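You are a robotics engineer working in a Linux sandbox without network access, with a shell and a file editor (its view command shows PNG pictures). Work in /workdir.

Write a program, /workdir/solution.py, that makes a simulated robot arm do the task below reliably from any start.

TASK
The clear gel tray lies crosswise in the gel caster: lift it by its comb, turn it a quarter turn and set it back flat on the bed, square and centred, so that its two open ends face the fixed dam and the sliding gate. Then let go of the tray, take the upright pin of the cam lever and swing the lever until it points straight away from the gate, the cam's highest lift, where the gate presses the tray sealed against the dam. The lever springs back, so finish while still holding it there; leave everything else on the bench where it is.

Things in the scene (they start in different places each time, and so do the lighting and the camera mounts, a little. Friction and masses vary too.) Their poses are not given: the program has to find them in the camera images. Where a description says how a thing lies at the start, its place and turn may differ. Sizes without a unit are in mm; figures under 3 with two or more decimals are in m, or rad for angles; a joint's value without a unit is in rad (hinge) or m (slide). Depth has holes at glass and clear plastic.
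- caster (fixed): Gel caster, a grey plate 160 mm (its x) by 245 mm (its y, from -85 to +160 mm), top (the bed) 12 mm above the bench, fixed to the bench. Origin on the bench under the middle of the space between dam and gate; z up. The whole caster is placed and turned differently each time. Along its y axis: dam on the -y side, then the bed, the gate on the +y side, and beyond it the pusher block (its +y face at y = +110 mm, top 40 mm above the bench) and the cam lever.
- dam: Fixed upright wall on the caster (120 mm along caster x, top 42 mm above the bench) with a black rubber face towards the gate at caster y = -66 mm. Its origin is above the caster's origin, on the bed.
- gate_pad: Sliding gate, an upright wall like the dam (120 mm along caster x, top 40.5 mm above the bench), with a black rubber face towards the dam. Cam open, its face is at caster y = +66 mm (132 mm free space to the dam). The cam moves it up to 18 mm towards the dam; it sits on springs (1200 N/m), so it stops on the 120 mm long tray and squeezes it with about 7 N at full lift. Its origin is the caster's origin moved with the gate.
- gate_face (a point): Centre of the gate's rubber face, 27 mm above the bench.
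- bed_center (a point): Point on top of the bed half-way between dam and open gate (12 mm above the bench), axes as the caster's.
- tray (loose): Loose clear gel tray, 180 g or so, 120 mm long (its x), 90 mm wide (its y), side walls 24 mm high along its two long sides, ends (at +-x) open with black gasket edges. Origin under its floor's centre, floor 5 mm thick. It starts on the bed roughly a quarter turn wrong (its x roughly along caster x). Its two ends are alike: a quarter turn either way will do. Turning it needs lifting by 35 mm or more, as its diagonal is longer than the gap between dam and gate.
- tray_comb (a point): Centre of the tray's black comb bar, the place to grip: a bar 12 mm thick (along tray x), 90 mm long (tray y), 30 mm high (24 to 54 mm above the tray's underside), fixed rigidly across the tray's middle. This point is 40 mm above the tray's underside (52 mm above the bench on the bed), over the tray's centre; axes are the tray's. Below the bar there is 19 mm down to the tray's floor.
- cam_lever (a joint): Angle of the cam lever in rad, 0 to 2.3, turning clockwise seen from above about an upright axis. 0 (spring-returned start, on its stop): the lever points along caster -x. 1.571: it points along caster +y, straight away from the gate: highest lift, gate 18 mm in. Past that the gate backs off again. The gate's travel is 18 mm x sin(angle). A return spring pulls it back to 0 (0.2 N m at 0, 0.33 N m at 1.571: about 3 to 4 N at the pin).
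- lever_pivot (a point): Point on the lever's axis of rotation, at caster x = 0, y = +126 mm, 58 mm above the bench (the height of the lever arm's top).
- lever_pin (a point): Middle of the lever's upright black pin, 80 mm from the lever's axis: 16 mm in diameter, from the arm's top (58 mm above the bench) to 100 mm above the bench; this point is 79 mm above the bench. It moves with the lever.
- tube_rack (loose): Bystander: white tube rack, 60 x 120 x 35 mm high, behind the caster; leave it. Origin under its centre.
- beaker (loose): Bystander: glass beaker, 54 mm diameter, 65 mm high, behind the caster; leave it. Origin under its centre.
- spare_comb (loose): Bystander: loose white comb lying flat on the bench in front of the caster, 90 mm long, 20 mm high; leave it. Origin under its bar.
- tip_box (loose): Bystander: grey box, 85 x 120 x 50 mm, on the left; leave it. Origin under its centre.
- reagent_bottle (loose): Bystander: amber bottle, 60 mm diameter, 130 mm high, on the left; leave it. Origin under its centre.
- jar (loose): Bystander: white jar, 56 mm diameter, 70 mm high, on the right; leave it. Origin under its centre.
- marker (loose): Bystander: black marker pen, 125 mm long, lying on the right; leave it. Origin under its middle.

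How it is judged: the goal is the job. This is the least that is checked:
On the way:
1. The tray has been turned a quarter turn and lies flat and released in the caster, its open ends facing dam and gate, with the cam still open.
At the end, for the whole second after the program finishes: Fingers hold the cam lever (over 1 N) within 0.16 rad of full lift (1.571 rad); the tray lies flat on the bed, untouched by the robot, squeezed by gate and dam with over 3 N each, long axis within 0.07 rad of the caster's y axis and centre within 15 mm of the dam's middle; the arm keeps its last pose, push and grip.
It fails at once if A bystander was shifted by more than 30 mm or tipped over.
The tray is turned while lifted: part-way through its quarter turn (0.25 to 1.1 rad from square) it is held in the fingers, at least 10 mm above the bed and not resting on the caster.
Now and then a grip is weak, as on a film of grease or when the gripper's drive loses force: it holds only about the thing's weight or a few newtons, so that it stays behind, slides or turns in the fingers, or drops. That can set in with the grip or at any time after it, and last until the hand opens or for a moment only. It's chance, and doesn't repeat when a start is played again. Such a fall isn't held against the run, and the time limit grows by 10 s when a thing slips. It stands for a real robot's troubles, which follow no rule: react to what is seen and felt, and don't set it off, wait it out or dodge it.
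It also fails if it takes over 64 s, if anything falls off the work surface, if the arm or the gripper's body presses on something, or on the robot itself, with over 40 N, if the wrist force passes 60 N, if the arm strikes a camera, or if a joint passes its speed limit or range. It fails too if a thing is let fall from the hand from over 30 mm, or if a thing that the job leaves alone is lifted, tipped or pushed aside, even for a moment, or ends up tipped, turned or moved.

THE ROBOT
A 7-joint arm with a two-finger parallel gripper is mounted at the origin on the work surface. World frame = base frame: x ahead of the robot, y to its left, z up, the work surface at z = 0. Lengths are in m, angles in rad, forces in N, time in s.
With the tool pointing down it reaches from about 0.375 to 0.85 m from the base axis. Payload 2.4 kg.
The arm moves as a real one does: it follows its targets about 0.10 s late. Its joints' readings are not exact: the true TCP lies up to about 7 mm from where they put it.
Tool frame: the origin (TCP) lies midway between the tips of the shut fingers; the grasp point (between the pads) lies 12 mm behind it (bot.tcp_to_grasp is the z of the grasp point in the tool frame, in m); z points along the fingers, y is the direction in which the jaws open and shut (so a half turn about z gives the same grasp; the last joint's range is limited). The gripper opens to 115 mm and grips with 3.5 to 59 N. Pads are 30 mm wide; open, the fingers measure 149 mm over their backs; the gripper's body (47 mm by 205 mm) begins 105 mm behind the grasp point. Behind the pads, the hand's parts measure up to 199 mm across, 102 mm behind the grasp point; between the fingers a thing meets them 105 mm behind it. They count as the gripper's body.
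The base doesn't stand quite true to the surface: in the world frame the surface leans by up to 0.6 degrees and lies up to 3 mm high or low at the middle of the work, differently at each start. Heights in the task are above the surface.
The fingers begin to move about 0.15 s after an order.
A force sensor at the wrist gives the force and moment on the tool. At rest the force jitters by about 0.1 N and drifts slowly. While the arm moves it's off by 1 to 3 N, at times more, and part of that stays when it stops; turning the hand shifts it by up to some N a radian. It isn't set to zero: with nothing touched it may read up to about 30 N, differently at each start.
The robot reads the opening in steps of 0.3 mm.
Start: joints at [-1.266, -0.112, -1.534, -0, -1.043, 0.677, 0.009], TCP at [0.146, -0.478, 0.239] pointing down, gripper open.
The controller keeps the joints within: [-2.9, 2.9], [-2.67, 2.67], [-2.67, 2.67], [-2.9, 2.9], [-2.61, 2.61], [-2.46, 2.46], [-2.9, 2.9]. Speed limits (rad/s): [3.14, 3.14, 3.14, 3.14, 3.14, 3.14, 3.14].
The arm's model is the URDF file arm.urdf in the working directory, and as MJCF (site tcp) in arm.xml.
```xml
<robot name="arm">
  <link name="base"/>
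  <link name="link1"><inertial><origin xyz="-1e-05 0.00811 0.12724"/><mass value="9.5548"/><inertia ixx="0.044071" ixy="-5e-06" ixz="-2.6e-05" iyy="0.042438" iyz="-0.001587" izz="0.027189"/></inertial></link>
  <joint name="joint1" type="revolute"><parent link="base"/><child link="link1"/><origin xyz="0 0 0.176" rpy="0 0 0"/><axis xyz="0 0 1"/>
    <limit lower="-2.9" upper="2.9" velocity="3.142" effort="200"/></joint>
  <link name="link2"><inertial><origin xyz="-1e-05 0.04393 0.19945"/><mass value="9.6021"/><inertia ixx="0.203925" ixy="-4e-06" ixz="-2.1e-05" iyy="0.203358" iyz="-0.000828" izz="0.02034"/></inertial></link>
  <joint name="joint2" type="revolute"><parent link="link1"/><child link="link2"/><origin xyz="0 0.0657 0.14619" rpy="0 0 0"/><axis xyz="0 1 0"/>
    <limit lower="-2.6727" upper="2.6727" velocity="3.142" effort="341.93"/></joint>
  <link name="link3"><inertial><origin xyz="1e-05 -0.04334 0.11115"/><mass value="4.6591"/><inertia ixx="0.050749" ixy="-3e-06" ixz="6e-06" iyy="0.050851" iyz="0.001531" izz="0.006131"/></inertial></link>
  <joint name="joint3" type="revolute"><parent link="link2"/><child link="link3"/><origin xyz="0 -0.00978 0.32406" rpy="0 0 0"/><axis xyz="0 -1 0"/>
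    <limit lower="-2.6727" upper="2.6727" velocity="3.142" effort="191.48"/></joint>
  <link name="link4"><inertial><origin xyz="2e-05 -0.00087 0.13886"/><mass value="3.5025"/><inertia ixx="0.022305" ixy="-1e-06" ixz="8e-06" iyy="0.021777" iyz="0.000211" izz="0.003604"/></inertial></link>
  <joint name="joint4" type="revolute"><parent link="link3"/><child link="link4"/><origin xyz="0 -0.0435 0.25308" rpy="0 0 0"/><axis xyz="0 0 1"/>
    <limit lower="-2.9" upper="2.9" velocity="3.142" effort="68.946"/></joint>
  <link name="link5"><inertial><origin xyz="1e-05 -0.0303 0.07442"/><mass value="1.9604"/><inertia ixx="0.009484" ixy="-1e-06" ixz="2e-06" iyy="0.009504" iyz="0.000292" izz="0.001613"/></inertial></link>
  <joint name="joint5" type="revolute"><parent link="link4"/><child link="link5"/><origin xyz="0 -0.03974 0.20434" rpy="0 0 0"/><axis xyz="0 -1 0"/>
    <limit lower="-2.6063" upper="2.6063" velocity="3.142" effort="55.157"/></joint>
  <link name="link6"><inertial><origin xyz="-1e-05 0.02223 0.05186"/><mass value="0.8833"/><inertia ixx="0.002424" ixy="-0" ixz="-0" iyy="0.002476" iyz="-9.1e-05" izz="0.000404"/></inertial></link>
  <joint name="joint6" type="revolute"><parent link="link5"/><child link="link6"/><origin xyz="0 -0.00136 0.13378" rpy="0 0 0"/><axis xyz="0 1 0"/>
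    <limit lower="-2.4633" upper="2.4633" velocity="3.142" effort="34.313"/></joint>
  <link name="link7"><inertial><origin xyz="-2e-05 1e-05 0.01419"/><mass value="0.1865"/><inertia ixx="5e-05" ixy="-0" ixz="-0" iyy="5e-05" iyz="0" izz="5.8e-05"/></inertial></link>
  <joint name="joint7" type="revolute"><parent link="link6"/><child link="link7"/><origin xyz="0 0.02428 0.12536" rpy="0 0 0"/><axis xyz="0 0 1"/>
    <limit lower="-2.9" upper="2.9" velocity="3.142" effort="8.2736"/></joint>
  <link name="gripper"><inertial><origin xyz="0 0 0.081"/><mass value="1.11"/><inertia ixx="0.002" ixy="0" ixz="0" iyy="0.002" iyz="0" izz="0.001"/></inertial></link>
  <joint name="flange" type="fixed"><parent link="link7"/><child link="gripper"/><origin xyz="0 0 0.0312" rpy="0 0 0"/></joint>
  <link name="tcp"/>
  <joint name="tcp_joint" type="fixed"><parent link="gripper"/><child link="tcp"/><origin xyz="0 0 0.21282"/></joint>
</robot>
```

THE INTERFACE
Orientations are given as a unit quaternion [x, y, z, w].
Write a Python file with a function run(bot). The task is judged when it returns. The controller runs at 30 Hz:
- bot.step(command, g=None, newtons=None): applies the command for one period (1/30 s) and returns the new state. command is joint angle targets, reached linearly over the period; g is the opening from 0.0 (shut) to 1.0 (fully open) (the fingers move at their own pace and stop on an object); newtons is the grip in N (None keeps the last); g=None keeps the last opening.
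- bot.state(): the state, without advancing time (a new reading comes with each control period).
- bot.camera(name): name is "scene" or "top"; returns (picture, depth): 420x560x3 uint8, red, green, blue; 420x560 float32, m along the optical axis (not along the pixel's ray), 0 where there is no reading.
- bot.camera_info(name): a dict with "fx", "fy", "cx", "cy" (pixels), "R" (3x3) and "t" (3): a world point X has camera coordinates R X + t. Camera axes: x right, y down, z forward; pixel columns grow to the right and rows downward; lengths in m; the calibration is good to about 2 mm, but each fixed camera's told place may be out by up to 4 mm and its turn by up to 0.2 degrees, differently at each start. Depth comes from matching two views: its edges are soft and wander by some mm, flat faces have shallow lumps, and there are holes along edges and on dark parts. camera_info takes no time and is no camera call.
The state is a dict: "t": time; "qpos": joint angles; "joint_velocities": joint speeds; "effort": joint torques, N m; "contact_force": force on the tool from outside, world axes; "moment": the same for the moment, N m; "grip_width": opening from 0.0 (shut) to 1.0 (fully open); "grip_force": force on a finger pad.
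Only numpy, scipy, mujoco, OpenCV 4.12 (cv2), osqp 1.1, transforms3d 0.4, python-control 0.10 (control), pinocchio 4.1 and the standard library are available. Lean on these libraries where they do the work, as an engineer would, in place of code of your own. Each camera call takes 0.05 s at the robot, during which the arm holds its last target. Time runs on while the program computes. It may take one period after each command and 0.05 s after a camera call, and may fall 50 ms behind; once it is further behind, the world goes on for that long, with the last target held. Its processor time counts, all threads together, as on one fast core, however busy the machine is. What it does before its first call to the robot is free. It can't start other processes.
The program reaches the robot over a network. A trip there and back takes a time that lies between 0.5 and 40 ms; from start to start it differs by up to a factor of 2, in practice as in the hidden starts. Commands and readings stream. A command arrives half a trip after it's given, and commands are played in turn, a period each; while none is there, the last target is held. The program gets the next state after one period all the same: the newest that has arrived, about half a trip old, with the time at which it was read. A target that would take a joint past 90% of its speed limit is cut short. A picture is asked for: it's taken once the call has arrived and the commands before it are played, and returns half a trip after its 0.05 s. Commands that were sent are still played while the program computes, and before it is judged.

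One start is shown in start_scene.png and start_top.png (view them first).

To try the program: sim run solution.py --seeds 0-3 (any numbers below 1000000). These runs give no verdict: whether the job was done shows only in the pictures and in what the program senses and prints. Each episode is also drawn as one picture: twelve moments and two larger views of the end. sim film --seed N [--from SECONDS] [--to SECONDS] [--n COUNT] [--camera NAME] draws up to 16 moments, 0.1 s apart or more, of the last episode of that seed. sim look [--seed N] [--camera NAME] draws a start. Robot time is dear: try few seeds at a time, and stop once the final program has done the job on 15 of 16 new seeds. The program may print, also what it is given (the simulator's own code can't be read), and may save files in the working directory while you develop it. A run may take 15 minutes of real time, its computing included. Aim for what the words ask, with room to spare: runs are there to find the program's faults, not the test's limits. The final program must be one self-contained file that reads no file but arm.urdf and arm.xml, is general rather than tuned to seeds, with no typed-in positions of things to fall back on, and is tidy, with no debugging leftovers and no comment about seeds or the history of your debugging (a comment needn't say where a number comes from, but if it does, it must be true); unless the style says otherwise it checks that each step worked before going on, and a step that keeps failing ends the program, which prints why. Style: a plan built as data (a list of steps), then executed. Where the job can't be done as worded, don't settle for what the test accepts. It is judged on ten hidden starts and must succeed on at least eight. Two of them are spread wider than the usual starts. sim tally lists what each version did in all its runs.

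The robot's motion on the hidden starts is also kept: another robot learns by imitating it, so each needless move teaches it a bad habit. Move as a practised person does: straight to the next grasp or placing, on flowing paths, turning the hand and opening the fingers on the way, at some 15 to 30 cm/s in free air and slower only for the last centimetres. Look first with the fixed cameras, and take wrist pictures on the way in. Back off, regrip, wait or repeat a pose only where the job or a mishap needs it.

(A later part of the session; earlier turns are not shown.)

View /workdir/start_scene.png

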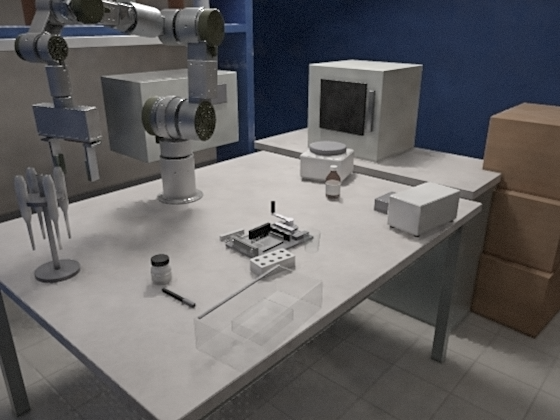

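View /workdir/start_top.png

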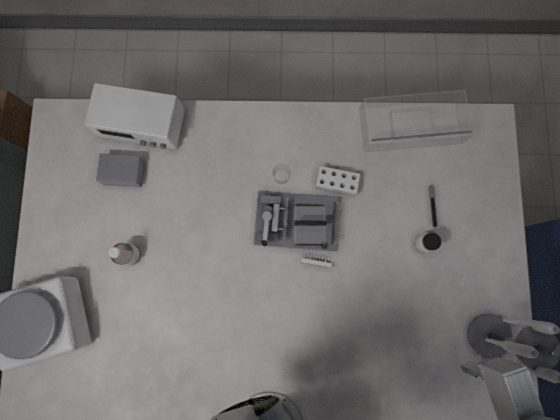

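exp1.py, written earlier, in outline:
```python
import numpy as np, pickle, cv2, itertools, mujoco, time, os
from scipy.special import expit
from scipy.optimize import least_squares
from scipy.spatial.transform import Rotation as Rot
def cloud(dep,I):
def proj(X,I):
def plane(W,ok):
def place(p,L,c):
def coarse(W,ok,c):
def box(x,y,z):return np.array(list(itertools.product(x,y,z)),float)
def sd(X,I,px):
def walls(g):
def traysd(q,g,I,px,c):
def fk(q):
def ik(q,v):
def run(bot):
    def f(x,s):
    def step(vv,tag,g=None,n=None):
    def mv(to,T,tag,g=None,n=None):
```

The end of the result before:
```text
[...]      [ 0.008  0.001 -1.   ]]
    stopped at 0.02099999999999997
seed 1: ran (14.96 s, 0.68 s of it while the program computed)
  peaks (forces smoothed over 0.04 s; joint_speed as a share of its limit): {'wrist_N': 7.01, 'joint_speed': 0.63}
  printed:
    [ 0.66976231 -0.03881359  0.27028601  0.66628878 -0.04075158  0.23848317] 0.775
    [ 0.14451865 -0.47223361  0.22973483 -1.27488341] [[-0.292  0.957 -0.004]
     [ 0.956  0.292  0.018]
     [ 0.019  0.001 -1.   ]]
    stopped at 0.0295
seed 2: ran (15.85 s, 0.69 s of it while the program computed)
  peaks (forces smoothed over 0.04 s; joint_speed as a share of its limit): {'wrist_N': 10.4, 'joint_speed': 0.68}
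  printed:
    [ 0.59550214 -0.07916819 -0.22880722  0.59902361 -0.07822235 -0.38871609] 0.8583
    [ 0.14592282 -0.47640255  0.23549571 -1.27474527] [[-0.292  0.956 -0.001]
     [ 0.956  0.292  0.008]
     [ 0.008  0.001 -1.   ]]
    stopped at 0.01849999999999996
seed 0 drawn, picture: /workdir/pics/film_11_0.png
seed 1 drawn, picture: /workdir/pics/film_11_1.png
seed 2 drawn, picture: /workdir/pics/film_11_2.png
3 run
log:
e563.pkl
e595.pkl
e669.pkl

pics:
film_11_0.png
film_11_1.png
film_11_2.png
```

View /workdir/pics/film_11_0.png

```bash
cd /workdir; cat > an1.py <<'E'
from exp1 import *
import glob
np.set_printoptions(precision=2,suppress=True,linewidth=200)
rows={'top':[],'scene':[]}
for fn in sorted(glob.glob('log/e*.pkl')):
    d=pickle.load(open(fn,'rb'));print(fn);L=d['L']
    for i,(tag,v,q,s) in enumerate(L):
        if (i+1==len(L) or L[i+1][0]!=tag) or (tag in('lower',) and (i%6==0 or i>len(L)-22)) or (fn.endswith('563.pkl') and tag in('close','lift','turn') and i%2==0):
            p,R=fk(s['qpos']);print(tag,round(s['t'],2),(p-v[:3])*1e3,(s['qpos']-q)*1e3,s['contact_force']-L[0][3]['contact_force'],s['moment']-L[0][3]['moment'],round(s['grip_width']*115,1),round(s['grip_force'],1))
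    print(L[-1][2])
    for ci,cam in((1,'top'),(2,'scene')):
        a=[];b=[]
        for k in('above','closed','turned','set'):
            im,dep=d['pics'][k][ci];I=d[cam]
            u,v=proj(np.array([*d['x'][:2],.1 if ci==2 else .03]),I).astype(int);s=np.s_[v-55:v+45,u-60:u+60]
            z=cv2.applyColorMap(np.clip((cloud(dep,I)[...,2]+.01)/.3*255,0,255).astype(np.uint8),cv2.COLORMAP_TURBO); z[dep==0]=0
            a.append(cv2.resize(im[s][...,::-1],None,fx=4,fy=4,interpolation=2));b.append(cv2.resize(z[s],None,fx=4,fy=4,interpolation=0))
        rows[cam]+=[np.hstack(a),np.hstack(b)]
for c in rows:cv2.imwrite(f'v_{c}.png',np.vstack(rows[c][:4]))
E
python an1.py
```

View /workdir/v_scene.png

View /workdir/v_top.png

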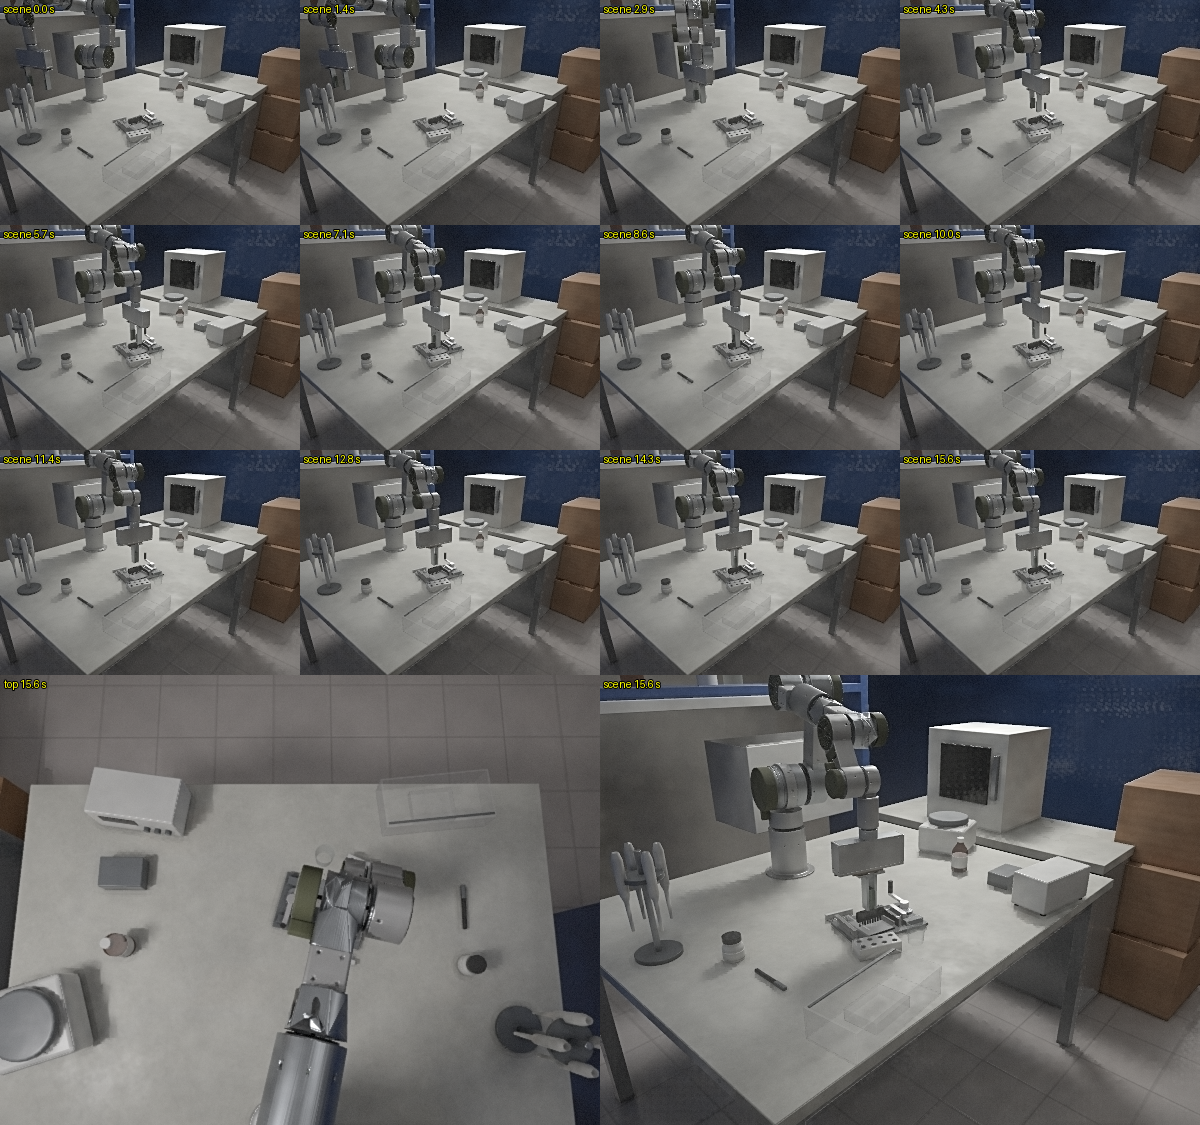

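```text
log/e563.pkl
go 4.3 [-0.51 -0.32 -0.01] [-0.71 -0.83 -0.84 -0.03 -0.7  -0.49 -0.82] [ 0.44 -0.05  0.05] [-0.07  0.   -0.02] 46.2 0.0
hold 4.7 [-0.02 -0.14  0.16] [-0.18 -0.34 -0.06 -0.07 -0.09 -0.03  0.05] [ 0.14 -0.05 -0.04] [-0.08  0.01 -0.02] 46.2 0.0
down 6.08 [-0.25  0.03  0.6 ] [-0.   -0.49  0.7  -0.07 -0.75  1.17  0.05] [ 0.31  0.34 -0.35] [-0.07  0.01 -0.01] 46.2 0.0
hold 6.48 [ 0.38 -0.12  0.34] [ 0.02 -0.21  0.41 -0.1   0.18 -0.04  0.06] [0.25 0.02 0.09] [-0.08  0.01 -0.01] 46.2 0.0
close 6.73 [ 0.26 -0.11  0.22] [ 0.02 -0.2   0.17 -0.12  0.21 -0.08  0.05] [ 0.42 -0.09  0.18] [-0.08 -0.01 -0.01] 46.2 0.0
close 6.8 [-0.04 -0.03 -0.03] [ 0.02 -0.12 -0.21 -0.11  0.12  0.01  0.06] [ 0.11  0.02 -0.04] [-0.07  0.01 -0.01] 46.2 0.0
close 6.87 [-0.07 -0.02 -0.06] [ 0.01 -0.13 -0.29 -0.1   0.13 -0.01  0.05] [0.19 0.06 0.05] [-0.08  0.02 -0.01] 45.8 0.0
close 6.93 [ 0.02 -0.06  0.  ] [ 0.   -0.17 -0.22 -0.11  0.19 -0.06  0.06] [0.32 0.08 0.2 ] [-0.07  0.01 -0.01] 41.0 0.0
close 7.0 [-0.07 -0.03 -0.05] [ 0.01 -0.14 -0.28 -0.11  0.13 -0.01  0.07] [0.17 0.2  0.07] [-0.07  0.01 -0.01] 33.7 0.0
close 7.07 [-0.06 -0.02 -0.06] [ 0.02 -0.13 -0.29 -0.1   0.14 -0.03  0.06] [0.19 0.03 0.06] [-0.08  0.01 -0.02] 25.7 0.0
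close 7.13 [-0.01 -0.04 -0.01] [ 0.01 -0.17 -0.24 -0.1   0.18 -0.03  0.06] [0.15 0.09 0.13] [-0.08  0.02 -0.02] 17.4 0.0
close 7.2 [ 0.52 -0.12  0.09] [ 0.03 -0.16 -0.06 -0.04  0.46 -0.82 -0.12] [0.54 0.29 0.34] [-0.07 -0.19  0.  ] 11.8 25.0
close 7.27 [ 0.46 -0.1   0.05] [ 0.06 -0.17 -0.16 -0.07  0.41 -0.86  0.02] [0.22 0.26 0.76] [-0.1  -0.2  -0.01] 11.8 25.0
close 7.33 [ 0.49 -0.11  0.1 ] [ 0.04 -0.25 -0.15 -0.05  0.4  -0.88  0.02] [ 0.68  0.16 -0.33] [-0.07 -0.18 -0.01] 11.8 25.0
close 7.4 [ 0.49 -0.12  0.09] [ 0.   -0.22 -0.14 -0.02  0.41 -0.89 -0.1 ] [0.59 0.3  0.43] [-0.07 -0.22  0.01] 11.8 15.2
close 7.47 [ 0.46 -0.1   0.04] [ 0.09 -0.18 -0.19 -0.11  0.4  -0.9  -0.03] [ 0.54 -0.01 -0.14] [-0.12 -0.19 -0.  ] 11.8 9.7
close 7.53 [ 0.42 -0.1  -0.01] [ 0.   -0.08 -0.16 -0.02  0.39 -0.85 -0.04] [ 0.69  0.29 -0.05] [-0.04 -0.18  0.  ] 11.8 9.4
close 7.6 [ 0.4  -0.1  -0.05] [ 0.05  0.04 -0.1  -0.07  0.39 -0.8  -0.03] [0.53 0.13 0.82] [-0.08 -0.16 -0.  ] 12.1 9.4
close 7.67 [ 0.4  -0.11 -0.05] [ 0.04  0.06 -0.08 -0.09  0.38 -0.79 -0.03] [0.54 0.16 0.83] [-0.08 -0.15  0.  ] 12.1 9.4
hold 8.07 [ 0.41 -0.1  -0.05] [ 0.04  0.07 -0.08 -0.06  0.38 -0.81 -0.05] [0.55 0.2  0.9 ] [-0.07 -0.16 -0.  ] 12.1 9.4
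lift 8.32 [ 0.42 -0.1  -0.17] [ 0.04  0.19 -0.18 -0.06  0.49 -0.94 -0.04] [0.61 0.27 0.88] [-0.08 -0.16 -0.  ] 12.1 9.4
lift 8.38 [ 0.42 -0.11 -0.97] [ 0.03  1.01 -0.88 -0.06  1.13 -1.82 -0.03] [0.54 0.26 0.85] [-0.07 -0.16 -0.01] 12.1 9.4
lift 8.45 [ 0.4  -0.11 -2.83] [ 0.04  2.9  -2.53 -0.07  2.62 -3.85 -0.04] [0.61 0.25 0.98] [-0.08 -0.16  0.  ] 12.1 9.4
lift 8.52 [ 0.41 -0.1  -5.91] [ 0.04  6.   -5.3  -0.06  5.08 -7.26 -0.04] [0.52 0.17 0.82] [-0.07 -0.16 -0.  ] 12.1 9.4
lift 8.58 [  0.41  -0.11 -10.12] [  0.03  10.16  -9.15  -0.08   8.37 -12.01  -0.04] [0.72 0.24 0.82] [-0.08 -0.19  0.  ] 12.1 9.4
lift 8.65 [ -0.99   0.22 -14.94] [ -0.03  14.52 -13.82   0.02  10.55 -15.58   0.02] [ 1.73 -1.51 -2.46] [-0.15 -0.36 -0.01] 11.8 9.4
lift 8.72 [ -4.57   1.03 -17.41] [ -0.07  16.08 -16.59   0.04   8.56 -13.38   0.07] [-0.74  0.01 -1.22] [-0.08  0.03 -0.02] 11.8 9.4
lift 8.78 [ -3.84   0.89 -16.56] [  0.03  15.06 -16.04  -0.04   8.52 -13.34   0.1 ] [ 0.73  0.36 -1.43] [-0.06  0.1  -0.02] 11.8 9.4
lift 8.85 [ -1.5    0.3  -14.18] [ -0.    12.78 -14.06  -0.1    9.15 -13.93   0.08] [-0.61  0.36 -1.65] [-0.07  0.05 -0.02] 11.8 9.4
lift 8.92 [  0.03  -0.03 -11.59] [  0.04  10.2  -11.91  -0.11   8.79 -13.3    0.07] [0.06 0.05 0.78] [-0.08 -0.01 -0.01] 4.9 0.0
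lift 8.98 [ 0.77 -0.22 -9.02] [  0.04   7.65  -9.68  -0.13   7.6  -11.63   0.06] [ 0.23 -0.36  1.  ] [-0.08 -0.01 -0.01] 1.0 0.0
lift 9.05 [ 0.71 -0.22 -6.67] [ 0.01  5.37 -7.49 -0.13  5.74 -9.02  0.07] [-0.26 -0.57  0.54] [-0.08  0.01 -0.  ] 0.3 0.0
lift 9.12 [ 0.56 -0.16 -4.38] [ 0.04  3.33 -5.15 -0.11  3.86 -6.22  0.07] [-0.07 -0.34  0.56] [-0.07  0.02 -0.01] 0.3 0.0
lift 9.18 [ 0.51 -0.17 -2.21] [ 0.02  1.57 -2.77 -0.12  2.22 -3.6   0.06] [ 0.36 -0.2   0.38] [-0.08  0.01 -0.01] 0.3 0.0
lift 9.25 [ 0.41 -0.13 -0.65] [ 0.03  0.36 -0.98 -0.11  0.96 -1.57  0.06] [ 0.32 -0.03  0.38] [-0.08  0.01 -0.01] 0.3 0.0
hold 9.65 [-0.31  0.05 -0.31] [ 0.01  0.14 -0.41 -0.06 -0.12  0.    0.05] [ 0.34 -0.19 -0.11] [-0.08  0.01 -0.01] 0.3 0.0
turn 9.9 [-0.22  0.02 -0.22] [ 0.02  0.11 -0.29 -0.09 -0.09 -0.02  1.28] [ 0.2  -0.   -0.12] [-0.08  0.01 -0.01] 0.3 0.0
turn 9.97 [ 0.01 -0.01 -0.07] [ 0.06  0.25  0.15 -0.08 -0.03  0.02  9.17] [ 0.03 -0.06 -0.28] [-0.08  0.   -0.01] 0.3 0.0
turn 10.03 [ 0.19 -0.03  0.04] [ 0.09  0.5   0.63 -0.09  0.06  0.18 26.03] [ 0.36  0.27 -0.27] [-0.08  0.01 -0.01] 0.3 0.0
turn 10.1 [ 0.35  0.01 -0.03] [ 0.21  1.09  1.14 -0.07  0.24  0.41 49.89] [ 0.58  0.03 -0.01] [-0.07  0.01 -0.01] 0.3 0.0
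turn 10.17 [ 0.62  0.04 -0.01] [ 0.35  1.77  1.88 -0.06  0.5   0.74 79.04] [ 0.01  0.64 -0.35] [-0.07 -0.   -0.01] 0.3 0.0
turn 10.23 [1.22 0.02 0.43] [  0.56   2.16   3.1   -0.08   0.9    1.21 110.85] [-0.69  0.73  0.03] [-0.06  0.01 -0.02] 0.3 0.0
turn 10.3 [1.96 0.02 0.98] [  0.85   2.57   4.54  -0.07   1.33   1.7  142.7 ] [ 0.47 -0.37  0.32] [-0.05 -0.01 -0.02] 0.3 0.0
turn 10.37 [2.35 0.1  1.49] [  1.13   3.04   6.06  -0.08   1.16   2.46 172.44] [ 0.33 -0.75 -0.84] [-0.03  0.01 -0.01] 0.3 0.0
turn 10.43 [3.09 0.15 2.21] [  1.49   3.47   7.89  -0.07   1.31   3.15 198.26] [0.57 0.49 0.12] [-0.01 -0.   -0.01] 0.3 0.0
turn 10.5 [3.94 0.14 3.12] [  1.83   3.7    9.84  -0.1    1.52   3.91 218.73] [ 0.45 -0.4   1.02] [ 0.01 -0.01 -0.01] 0.3 0.0
turn 10.57 [4.32 0.29 3.63] [  2.23   3.71  10.78  -0.11   1.77   4.7  232.79] [ 0.18 -0.46  0.35] [ 0.03 -0.01  0.01] 0.3 0.0
turn 10.63 [3.99 0.62 3.54] [  2.63   3.88  10.82  -0.07   1.64   5.56 239.71] [ 1.03 -1.31  0.02] [ 0.06 -0.    0.01] 0.3 0.0
turn 10.7 [3.61 0.92 3.44] [  2.99   3.91  10.66  -0.07   1.54   6.37 239.16] [ 1.05 -0.73  1.28] [0.09 0.01 0.02] 0.3 0.0
turn 10.77 [3.37 1.19 3.47] [  3.36   3.74  10.54  -0.08   1.53   7.11 231.18] [-1.12 -0.71  0.61] [0.11 0.01 0.04] 0.3 0.0
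turn 10.83 [3.35 1.4  3.5 ] [  3.7    3.46  10.29  -0.08   1.42   6.95 216.13] [-0.66 -0.58 -0.64] [0.13 0.03 0.05] 0.3 0.0
turn 10.9 [3.32 1.57 3.53] [  3.98   3.07   9.92  -0.08   1.33   6.73 194.77] [ 0.5  -0.69 -0.22] [0.16 0.04 0.07] 0.3 0.0
turn 10.97 [3.18 1.77 3.54] [  4.25   2.62   9.47  -0.07   1.16   6.59 168.23] [-0.02  0.32 -0.28] [0.18 0.06 0.09] 0.3 0.0
turn 11.03 [3.03 1.9  3.55] [  4.42   2.1    8.95  -0.08   0.98   6.4  137.98] [-0.05 -0.74  0.33] [0.19 0.07 0.09] 0.3 0.0
turn 11.1 [2.87 2.01 3.56] [  4.56   1.57   8.4   -0.08   0.8    6.18 105.88] [-0.41 -0.83 -0.36] [0.2  0.09 0.11] 0.3 0.0
turn 11.17 [2.7  2.1  3.57] [ 4.64  1.05  7.88 -0.08  0.62  5.97 74.12] [-1.4   0.42 -0.27] [0.21 0.1  0.11] 0.3 0.0
turn 11.23 [2.55 2.17 3.58] [ 4.69  0.59  7.4  -0.08  0.46  5.78 45.29] [-0.78  0.53  0.12] [0.22 0.11 0.12] 0.3 0.0
turn 11.3 [2.42 2.2  3.58] [ 4.69  0.22  7.02 -0.08  0.33  5.64 22.33] [-0.86 -0.46  0.24] [0.22 0.12 0.12] 0.3 0.0
turn 11.33 [2.4  2.2  3.56] [ 4.7   0.09  6.83 -0.09  0.27  5.42 14.  ] [-0.98 -0.16 -0.04] [0.22 0.13 0.12] 0.3 0.0
hold 11.73 [0.18 0.44 0.47] [ 0.89 -0.06  0.85 -0.1  -0.15  0.91  0.02] [-0.27 -0.25  0.11] [0.21 0.12 0.13] 0.3 0.0
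lower 11.96 [-0.04 -0.02  0.67] [ 0.02 -0.49  0.81 -0.08 -0.52  0.89  0.01] [-0.29 -0.05 -0.05] [0.22 0.11 0.12] 0.3 0.0
lower 12.16 [-0.24 -0.01  2.71] [-0.06 -2.91  2.32 -0.07 -2.68  2.35  0.  ] [-0.39  0.07 -0.19] [0.22 0.11 0.12] 0.3 0.0
lower 12.36 [-0.78  0.11  3.88] [-0.07 -5.4   2.07 -0.06 -4.68  2.45 -0.  ] [-0.64  0.29 -0.1 ] [0.23 0.14 0.12] 0.3 0.0
lower 12.56 [-0.2  -0.04  3.03] [-0.07 -3.75  2.02 -0.09 -2.73  2.31 -0.  ] [-0.58  0.51  0.04] [0.22 0.12 0.13] 0.3 0.0
lower 12.76 [-0.13 -0.05  2.16] [-0.07 -2.13  2.02 -0.08 -1.88  2.24  0.01] [-0.73 -0.02  0.26] [0.22 0.11 0.12] 0.3 0.0
lower 12.96 [-0.06 -0.06  1.97] [-0.05 -1.75  2.04 -0.09 -1.62  2.23  0.  ] [-0.46 -0.21  0.41] [0.22 0.11 0.12] 0.3 0.0
lower 13.16 [-0.03 -0.07  1.94] [-0.07 -1.71  2.02 -0.08 -1.52  2.25  0.01] [-0.42 -0.09  0.27] [0.22 0.12 0.12] 0.3 0.0
lower 13.36 [-0.02 -0.08  1.92] [-0.08 -1.71  1.99 -0.08 -1.49  2.23  0.  ] [-0.45 -0.1   0.02] [0.22 0.12 0.12] 0.3 0.0
lower 13.46 [-0.02 -0.07  1.92] [-0.06 -1.72  1.96 -0.07 -1.49  2.22  0.01] [-0.72  0.18  0.45] [0.21 0.12 0.12] 0.3 0.0
lower 13.49 [-0.01 -0.07  1.92] [-0.06 -1.73  1.97 -0.08 -1.49  2.21  0.01] [-0.99  0.11  0.03] [0.22 0.12 0.12] 0.3 0.0
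lower 13.53 [-0.02 -0.08  1.92] [-0.07 -1.73  1.96 -0.08 -1.49  2.21  0.  ] [-0.78  0.18  0.03] [0.22 0.12 0.12] 0.3 0.0
lower 13.56 [-0.01 -0.07  1.93] [-0.06 -1.76  1.96 -0.08 -1.49  2.21  0.01] [-0.74  0.02  0.08] [0.22 0.12 0.12] 0.3 0.0
lower 13.59 [-0.   -0.07  1.94] [-0.06 -1.77  1.96 -0.08 -1.48  2.22 -0.  ] [-0.5  -0.08 -0.17] [0.22 0.11 0.13] 0.3 0.0
lower 13.62 [-0.01 -0.07  1.92] [-0.06 -1.74  1.95 -0.09 -1.48  2.21  0.02] [-0.84 -0.09 -0.14] [0.22 0.11 0.12] 0.3 0.0
lower 13.66 [-0.01 -0.08  1.92] [-0.06 -1.75  1.95 -0.09 -1.5   2.21  0.01] [-0.6  -0.24  0.07] [0.21 0.11 0.12] 0.3 0.0
lower 13.69 [-0.01 -0.09  1.92] [-0.07 -1.76  1.93 -0.1  -1.49  2.2   0.  ] [-0.53  0.12  0.11] [0.21 0.12 0.12] 0.3 0.0
lower 13.72 [-0.01 -0.07  1.95] [-0.07 -1.78  1.95 -0.06 -1.4   2.37  0.  ] [-1.53 -0.3   8.22] [0.22 0.11 0.12] 0.3 5.0
hold 14.12 [ 0.11 -0.14  1.95] [-0.07 -1.53  2.15 -0.17 -0.89  2.83 -0.19] [-2.93  0.45 10.09] [0.43 0.6  0.15] 0.3 5.0
[-0.23  0.19 -1.57 -0.   -0.85  0.53  0.04]
log/e595.pkl
go 4.36 [-0.61 -0.35 -0.06] [-0.69 -1.05 -1.18 -0.02 -0.89 -0.73 -1.01] [-0.17 -0.13 -0.18] [ 0.23 -0.04  0.  ] 46.2 0.0
hold 4.76 [-0.07 -0.14  0.07] [-0.19 -0.21 -0.1  -0.07 -0.12 -0.05  0.06] [ 0.04 -0.08 -0.01] [ 0.22 -0.04  0.  ] 46.2 0.0
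down 6.14 [-0.25 -0.    0.6 ] [-0.   -0.49  0.69 -0.07 -0.73  1.17  0.07] [-0.29 -0.08 -0.31] [ 0.22 -0.03  0.  ] 46.2 0.0
hold 6.54 [ 0.39 -0.1   0.34] [ 0.02 -0.19  0.41 -0.13  0.18 -0.04  0.06] [ 0.08 -0.21  0.  ] [ 0.22 -0.04 -0.  ] 46.2 0.0
close 7.73 [ 0.39 -0.11 -0.07] [ 0.01  0.11 -0.06 -0.14  0.4  -0.74  0.09] [-0.03 -0.02  1.05] [ 0.18 -0.19  0.  ] 11.8 12.2
hold 8.13 [ 0.39 -0.11 -0.06] [ 0.01  0.1  -0.06 -0.16  0.39 -0.74  0.1 ] [-0.08 -0.04  1.08] [ 0.17 -0.19 -0.  ] 11.8 12.2
lift 9.32 [ 0.4  -0.12 -0.66] [-0.    0.36 -0.98 -0.15  0.94 -1.54  0.06] [-0.1  -0.24  0.14] [ 0.22 -0.03  0.  ] 0.3 0.0
hold 9.72 [-0.34  0.02 -0.33] [ 0.02  0.16 -0.42 -0.07 -0.14  0.01  0.06] [ 0.02 -0.11 -0.01] [ 0.22 -0.03  0.  ] 0.3 0.0
turn 11.4 [2.4  1.05 3.48] [ 2.29  0.23  6.81 -0.09  0.28  4.12 16.28] [ 0.   -0.12  0.14] [-0.21 -0.21  0.06] 0.3 0.0
hold 11.8 [0.25 1.31 0.44] [ 2.27  0.07  0.91 -0.08 -0.06  1.01  0.03] [-0.1   0.2   0.06] [-0.21 -0.2   0.06] 0.3 0.0
lower 12.02 [0.05 0.61 0.6 ] [ 1.09 -0.34  0.81 -0.1  -0.4   0.97  0.  ] [ 0.04  0.14 -0.  ] [-0.21 -0.21  0.06] 0.3 0.0
lower 12.22 [-0.18  0.11  2.67] [ 0.22 -2.73  2.3  -0.09 -2.49  2.36  0.  ] [0.46 0.03 0.03] [-0.21 -0.21  0.05] 0.3 0.0
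lower 12.42 [-0.74  0.05  3.84] [-0.   -5.16  2.05 -0.09 -4.52  2.38 -0.  ] [-0.11  0.31  0.14] [-0.2  -0.2   0.06] 0.3 0.0
lower 12.62 [ 0.04 -0.07  3.45] [-0.03 -4.22  2.1  -0.1  -2.63  2.24 -0.  ] [ 0.18 -0.41  0.15] [-0.21 -0.21  0.06] 0.3 0.0
lower 12.82 [-0.14 -0.05  2.21] [-0.04 -2.22  1.93 -0.1  -1.88  2.21 -0.  ] [0.01 0.48 0.17] [-0.21 -0.21  0.06] 0.3 0.0
lower 13.02 [-0.06 -0.05  1.98] [-0.03 -1.74  2.01 -0.08 -1.58  2.23 -0.01] [0.01 0.19 0.07] [-0.21 -0.21  0.06] 0.3 0.0
lower 13.22 [-0.02 -0.06  1.94] [-0.02 -1.67  1.99 -0.11 -1.48  2.22 -0.  ] [-0.06  0.   -0.16] [-0.21 -0.21  0.06] 0.3 0.0
lower 13.42 [-0.01 -0.05  1.92] [-0.01 -1.68  1.94 -0.09 -1.44  2.21  0.01] [-0.16  0.03  0.02] [-0.21 -0.22  0.05] 0.3 0.0
lower 13.62 [-0.   -0.06  1.92] [-0.02 -1.71  1.91 -0.11 -1.42  2.2   0.01] [ 0.09 -0.19  0.31] [-0.21 -0.21  0.07] 0.3 0.0
lower 13.68 [ 0.01 -0.07  1.93] [-0.03 -1.73  1.91 -0.1  -1.43  2.19 -0.01] [ 0.23  0.07 -0.04] [-0.21 -0.21  0.06] 0.3 0.0
lower 13.72 [-0.   -0.06  1.92] [-0.03 -1.72  1.9  -0.09 -1.43  2.18  0.01] [-0.01 -0.06 -0.02] [-0.21 -0.21  0.06] 0.3 0.0
lower 13.75 [ 0.   -0.05  1.93] [-0.01 -1.74  1.89 -0.09 -1.44  2.19  0.  ] [ 0.08  0.01 -0.23] [-0.21 -0.21  0.06] 0.3 0.0
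lower 13.78 [ 0.   -0.06  1.92] [-0.02 -1.73  1.88 -0.1  -1.43  2.17  0.  ] [ 0.05 -0.02 -0.05] [-0.21 -0.21  0.06] 0.3 0.0
lower 13.82 [ 0.01 -0.06  1.92] [-0.02 -1.73  1.89 -0.1  -1.43  2.18  0.02] [ 0.07 -0.04 -0.05] [-0.21 -0.21  0.06] 0.3 0.0
lower 13.85 [-0.   -0.06  1.92] [-0.03 -1.74  1.88 -0.09 -1.43  2.18  0.02] [ 0.11 -0.16 -0.2 ] [-0.21 -0.21  0.06] 0.3 0.0
lower 13.88 [-0.01 -0.06  1.91] [-0.02 -1.73  1.87 -0.1  -1.44  2.18  0.  ] [-0.08  0.29 -0.04] [-0.21 -0.21  0.06] 0.3 0.0
lower 13.92 [ 0.   -0.06  1.93] [-0.02 -1.75  1.88 -0.1  -1.45  2.18  0.01] [0.18 0.28 0.15] [-0.21 -0.21  0.06] 0.3 0.0
lower 13.95 [ 0.02 -0.07  2.08] [-0.05 -1.82  2.08 -0.07 -1.32  2.66 -0.07] [-0.82  0.06  8.21] [-0.14 -0.05  0.07] 0.3 4.8
hold 14.35 [ 0.08 -0.1   2.06] [-0.02 -1.63  2.19 -0.16 -0.9   3.06 -0.23] [-2.47  0.43 10.13] [-0.03  0.32  0.09] 0.3 5.1
[-0.12  0.25 -1.51 -0.   -0.83  0.55  0.1 ]
log/e669.pkl
go 4.28 [-0.59 -0.41 -0.07] [-0.62 -1.03 -1.27 -0.05 -0.87 -0.74 -0.42] [0.22 0.01 0.12] [ 0.03 -0.01 -0.02] 46.2 0.0
hold 4.67 [-0.01 -0.17  0.27] [-0.2  -0.5  -0.11 -0.08 -0.12 -0.02  0.03] [-0.15 -0.27  0.05] [ 0.01  0.01 -0.01] 46.2 0.0
down 6.04 [-0.24 -0.02  0.47] [ 0.   -0.35  0.54 -0.07 -0.57  1.    0.05] [ 0.02 -0.3   0.19] [ 0.02  0.01 -0.02] 46.2 0.0
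hold 6.44 [ 0.41 -0.06  0.4 ] [ 0.02 -0.24  0.42 -0.11  0.2  -0.05  0.04] [-0.02  0.01  0.26] [ 0.01 -0.   -0.02] 46.2 0.0
close 7.61 [ 0.33 -0.06  0.11] [ 0.03 -0.03  0.12 -0.13  0.27 -0.35 -0.09] [-0.09 -0.04  2.31] [0.02 0.06 0.  ] 11.8 22.1
hold 8.01 [ 0.33 -0.05  0.1 ] [ 0.03 -0.01  0.14 -0.12  0.26 -0.34 -0.09] [-0.06 -0.04  2.25] [0.02 0.05 0.  ] 11.8 22.1
lift 9.17 [ 0.35 -0.03 -0.58] [ 0.03  0.27 -0.86 -0.08  0.75 -1.38  0.03] [-0.03 -0.16 -1.32] [ 0.04  0.01 -0.02] 11.8 25.0
hold 9.57 [-0.41  0.01 -0.43] [-0.    0.23 -0.48 -0.02 -0.2   0.03  0.05] [ 0.01 -0.05 -1.72] [ 0.03  0.01 -0.02] 11.8 25.0
turn 11.22 [-0.19 -0.08  4.06] [-0.09 -6.54 -0.05 -0.06 -3.49 -0.02 13.42] [-0.01  0.78 -1.59] [ 0.12 -0.07  0.25] 11.8 25.0
hold 11.62 [-0.15 -0.03  0.44] [-0.02 -0.66  0.11 -0.05 -0.76 -0.01  0.06] [ 0.05  0.43 -1.72] [ 0.13 -0.08  0.23] 11.8 25.0
lower 11.82 [-0.02 -0.03  0.65] [-0.   -0.49  0.68 -0.06 -0.59  0.57  0.03] [ 0.14  0.47 -1.7 ] [ 0.12 -0.08  0.23] 11.8 25.0
lower 12.03 [ 0.33 -0.03  2.95] [ 0.02 -1.46  3.83 -0.06 -1.13  4.04  0.01] [ 0.47  0.31 -1.57] [ 0.13 -0.09  0.23] 11.8 25.0
lower 12.22 [ 1.38 -0.11  4.18] [ 0.   -1.46  6.08 -0.09 -0.91  4.72  0.  ] [ 0.28  0.79 -0.79] [ 0.13 -0.12  0.23] 11.8 25.0
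lower 12.43 [ 0.03 -0.02  2.3 ] [-0.01 -1.13  3.09 -0.04 -1.36  3.34  0.  ] [-0.06  0.34 -1.39] [ 0.12 -0.07  0.23] 11.8 25.0
lower 12.62 [ 0.12 -0.03  2.05] [ 0.01 -1.37  2.27 -0.07 -1.09  2.47  0.01] [ 0.11  0.57 -1.36] [ 0.13 -0.09  0.24] 11.8 25.0
lower 12.76 [ 0.01 -0.03  1.9 ] [ 0.01 -1.4   1.98 -0.07 -1.14  2.3   0.01] [-0.2   0.47 -1.07] [ 0.13 -0.08  0.24] 11.8 25.0
lower 12.79 [ 0.01 -0.02  1.88] [ 0.01 -1.4   1.93 -0.07 -1.12  2.26  0.01] [-0.11  0.41 -1.39] [ 0.12 -0.08  0.24] 11.8 25.0
lower 12.82 [ 0.   -0.02  1.87] [ 0.   -1.41  1.9  -0.05 -1.13  2.24  0.01] [ 0.04  0.59 -1.41] [ 0.12 -0.08  0.23] 11.8 25.0
lower 12.86 [ 0.01 -0.02  1.86] [ 0.01 -1.42  1.87 -0.06 -1.13  2.19  0.  ] [ 0.1   0.56 -1.65] [ 0.13 -0.08  0.24] 11.8 25.0
lower 12.89 [ 0.01 -0.02  1.85] [ 0.   -1.42  1.85 -0.05 -1.13  2.15  0.01] [ 0.35  0.52 -1.53] [ 0.12 -0.08  0.23] 11.8 25.0
lower 12.93 [ 0.01 -0.03  1.84] [ 0.01 -1.42  1.83 -0.07 -1.13  2.14  0.01] [ 0.51  0.55 -1.19] [ 0.13 -0.09  0.23] 11.8 25.0
lower 12.96 [ 0.01 -0.02  1.84] [ 0.01 -1.42  1.82 -0.06 -1.12  2.13  0.01] [ 0.21  0.62 -0.75] [ 0.14 -0.09  0.23] 11.8 25.0
lower 12.99 [0.01 0.01 2.  ] [-0.04 -1.52  2.    0.07 -1.14  2.45 -0.25] [-0.34  0.19  1.96] [ 0.33 -0.02  0.27] 11.8 25.0
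lower 13.03 [ 0.08 -0.09  2.46] [-0.06 -1.9   2.4  -0.08 -1.25  2.95 -0.56] [-1.17  0.07  2.9 ] [0.3  0.07 0.3 ] 11.8 25.0
hold 13.43 [ 0.6  -0.18  1.76] [-0.16 -1.31  1.66 -0.09 -0.12  1.51 -1.03] [-1.93 -0.41  7.11] [0.5  0.21 0.35] 11.8 25.1
[-0.05  0.43 -1.28  0.   -0.76  0.66 -0.32]
```

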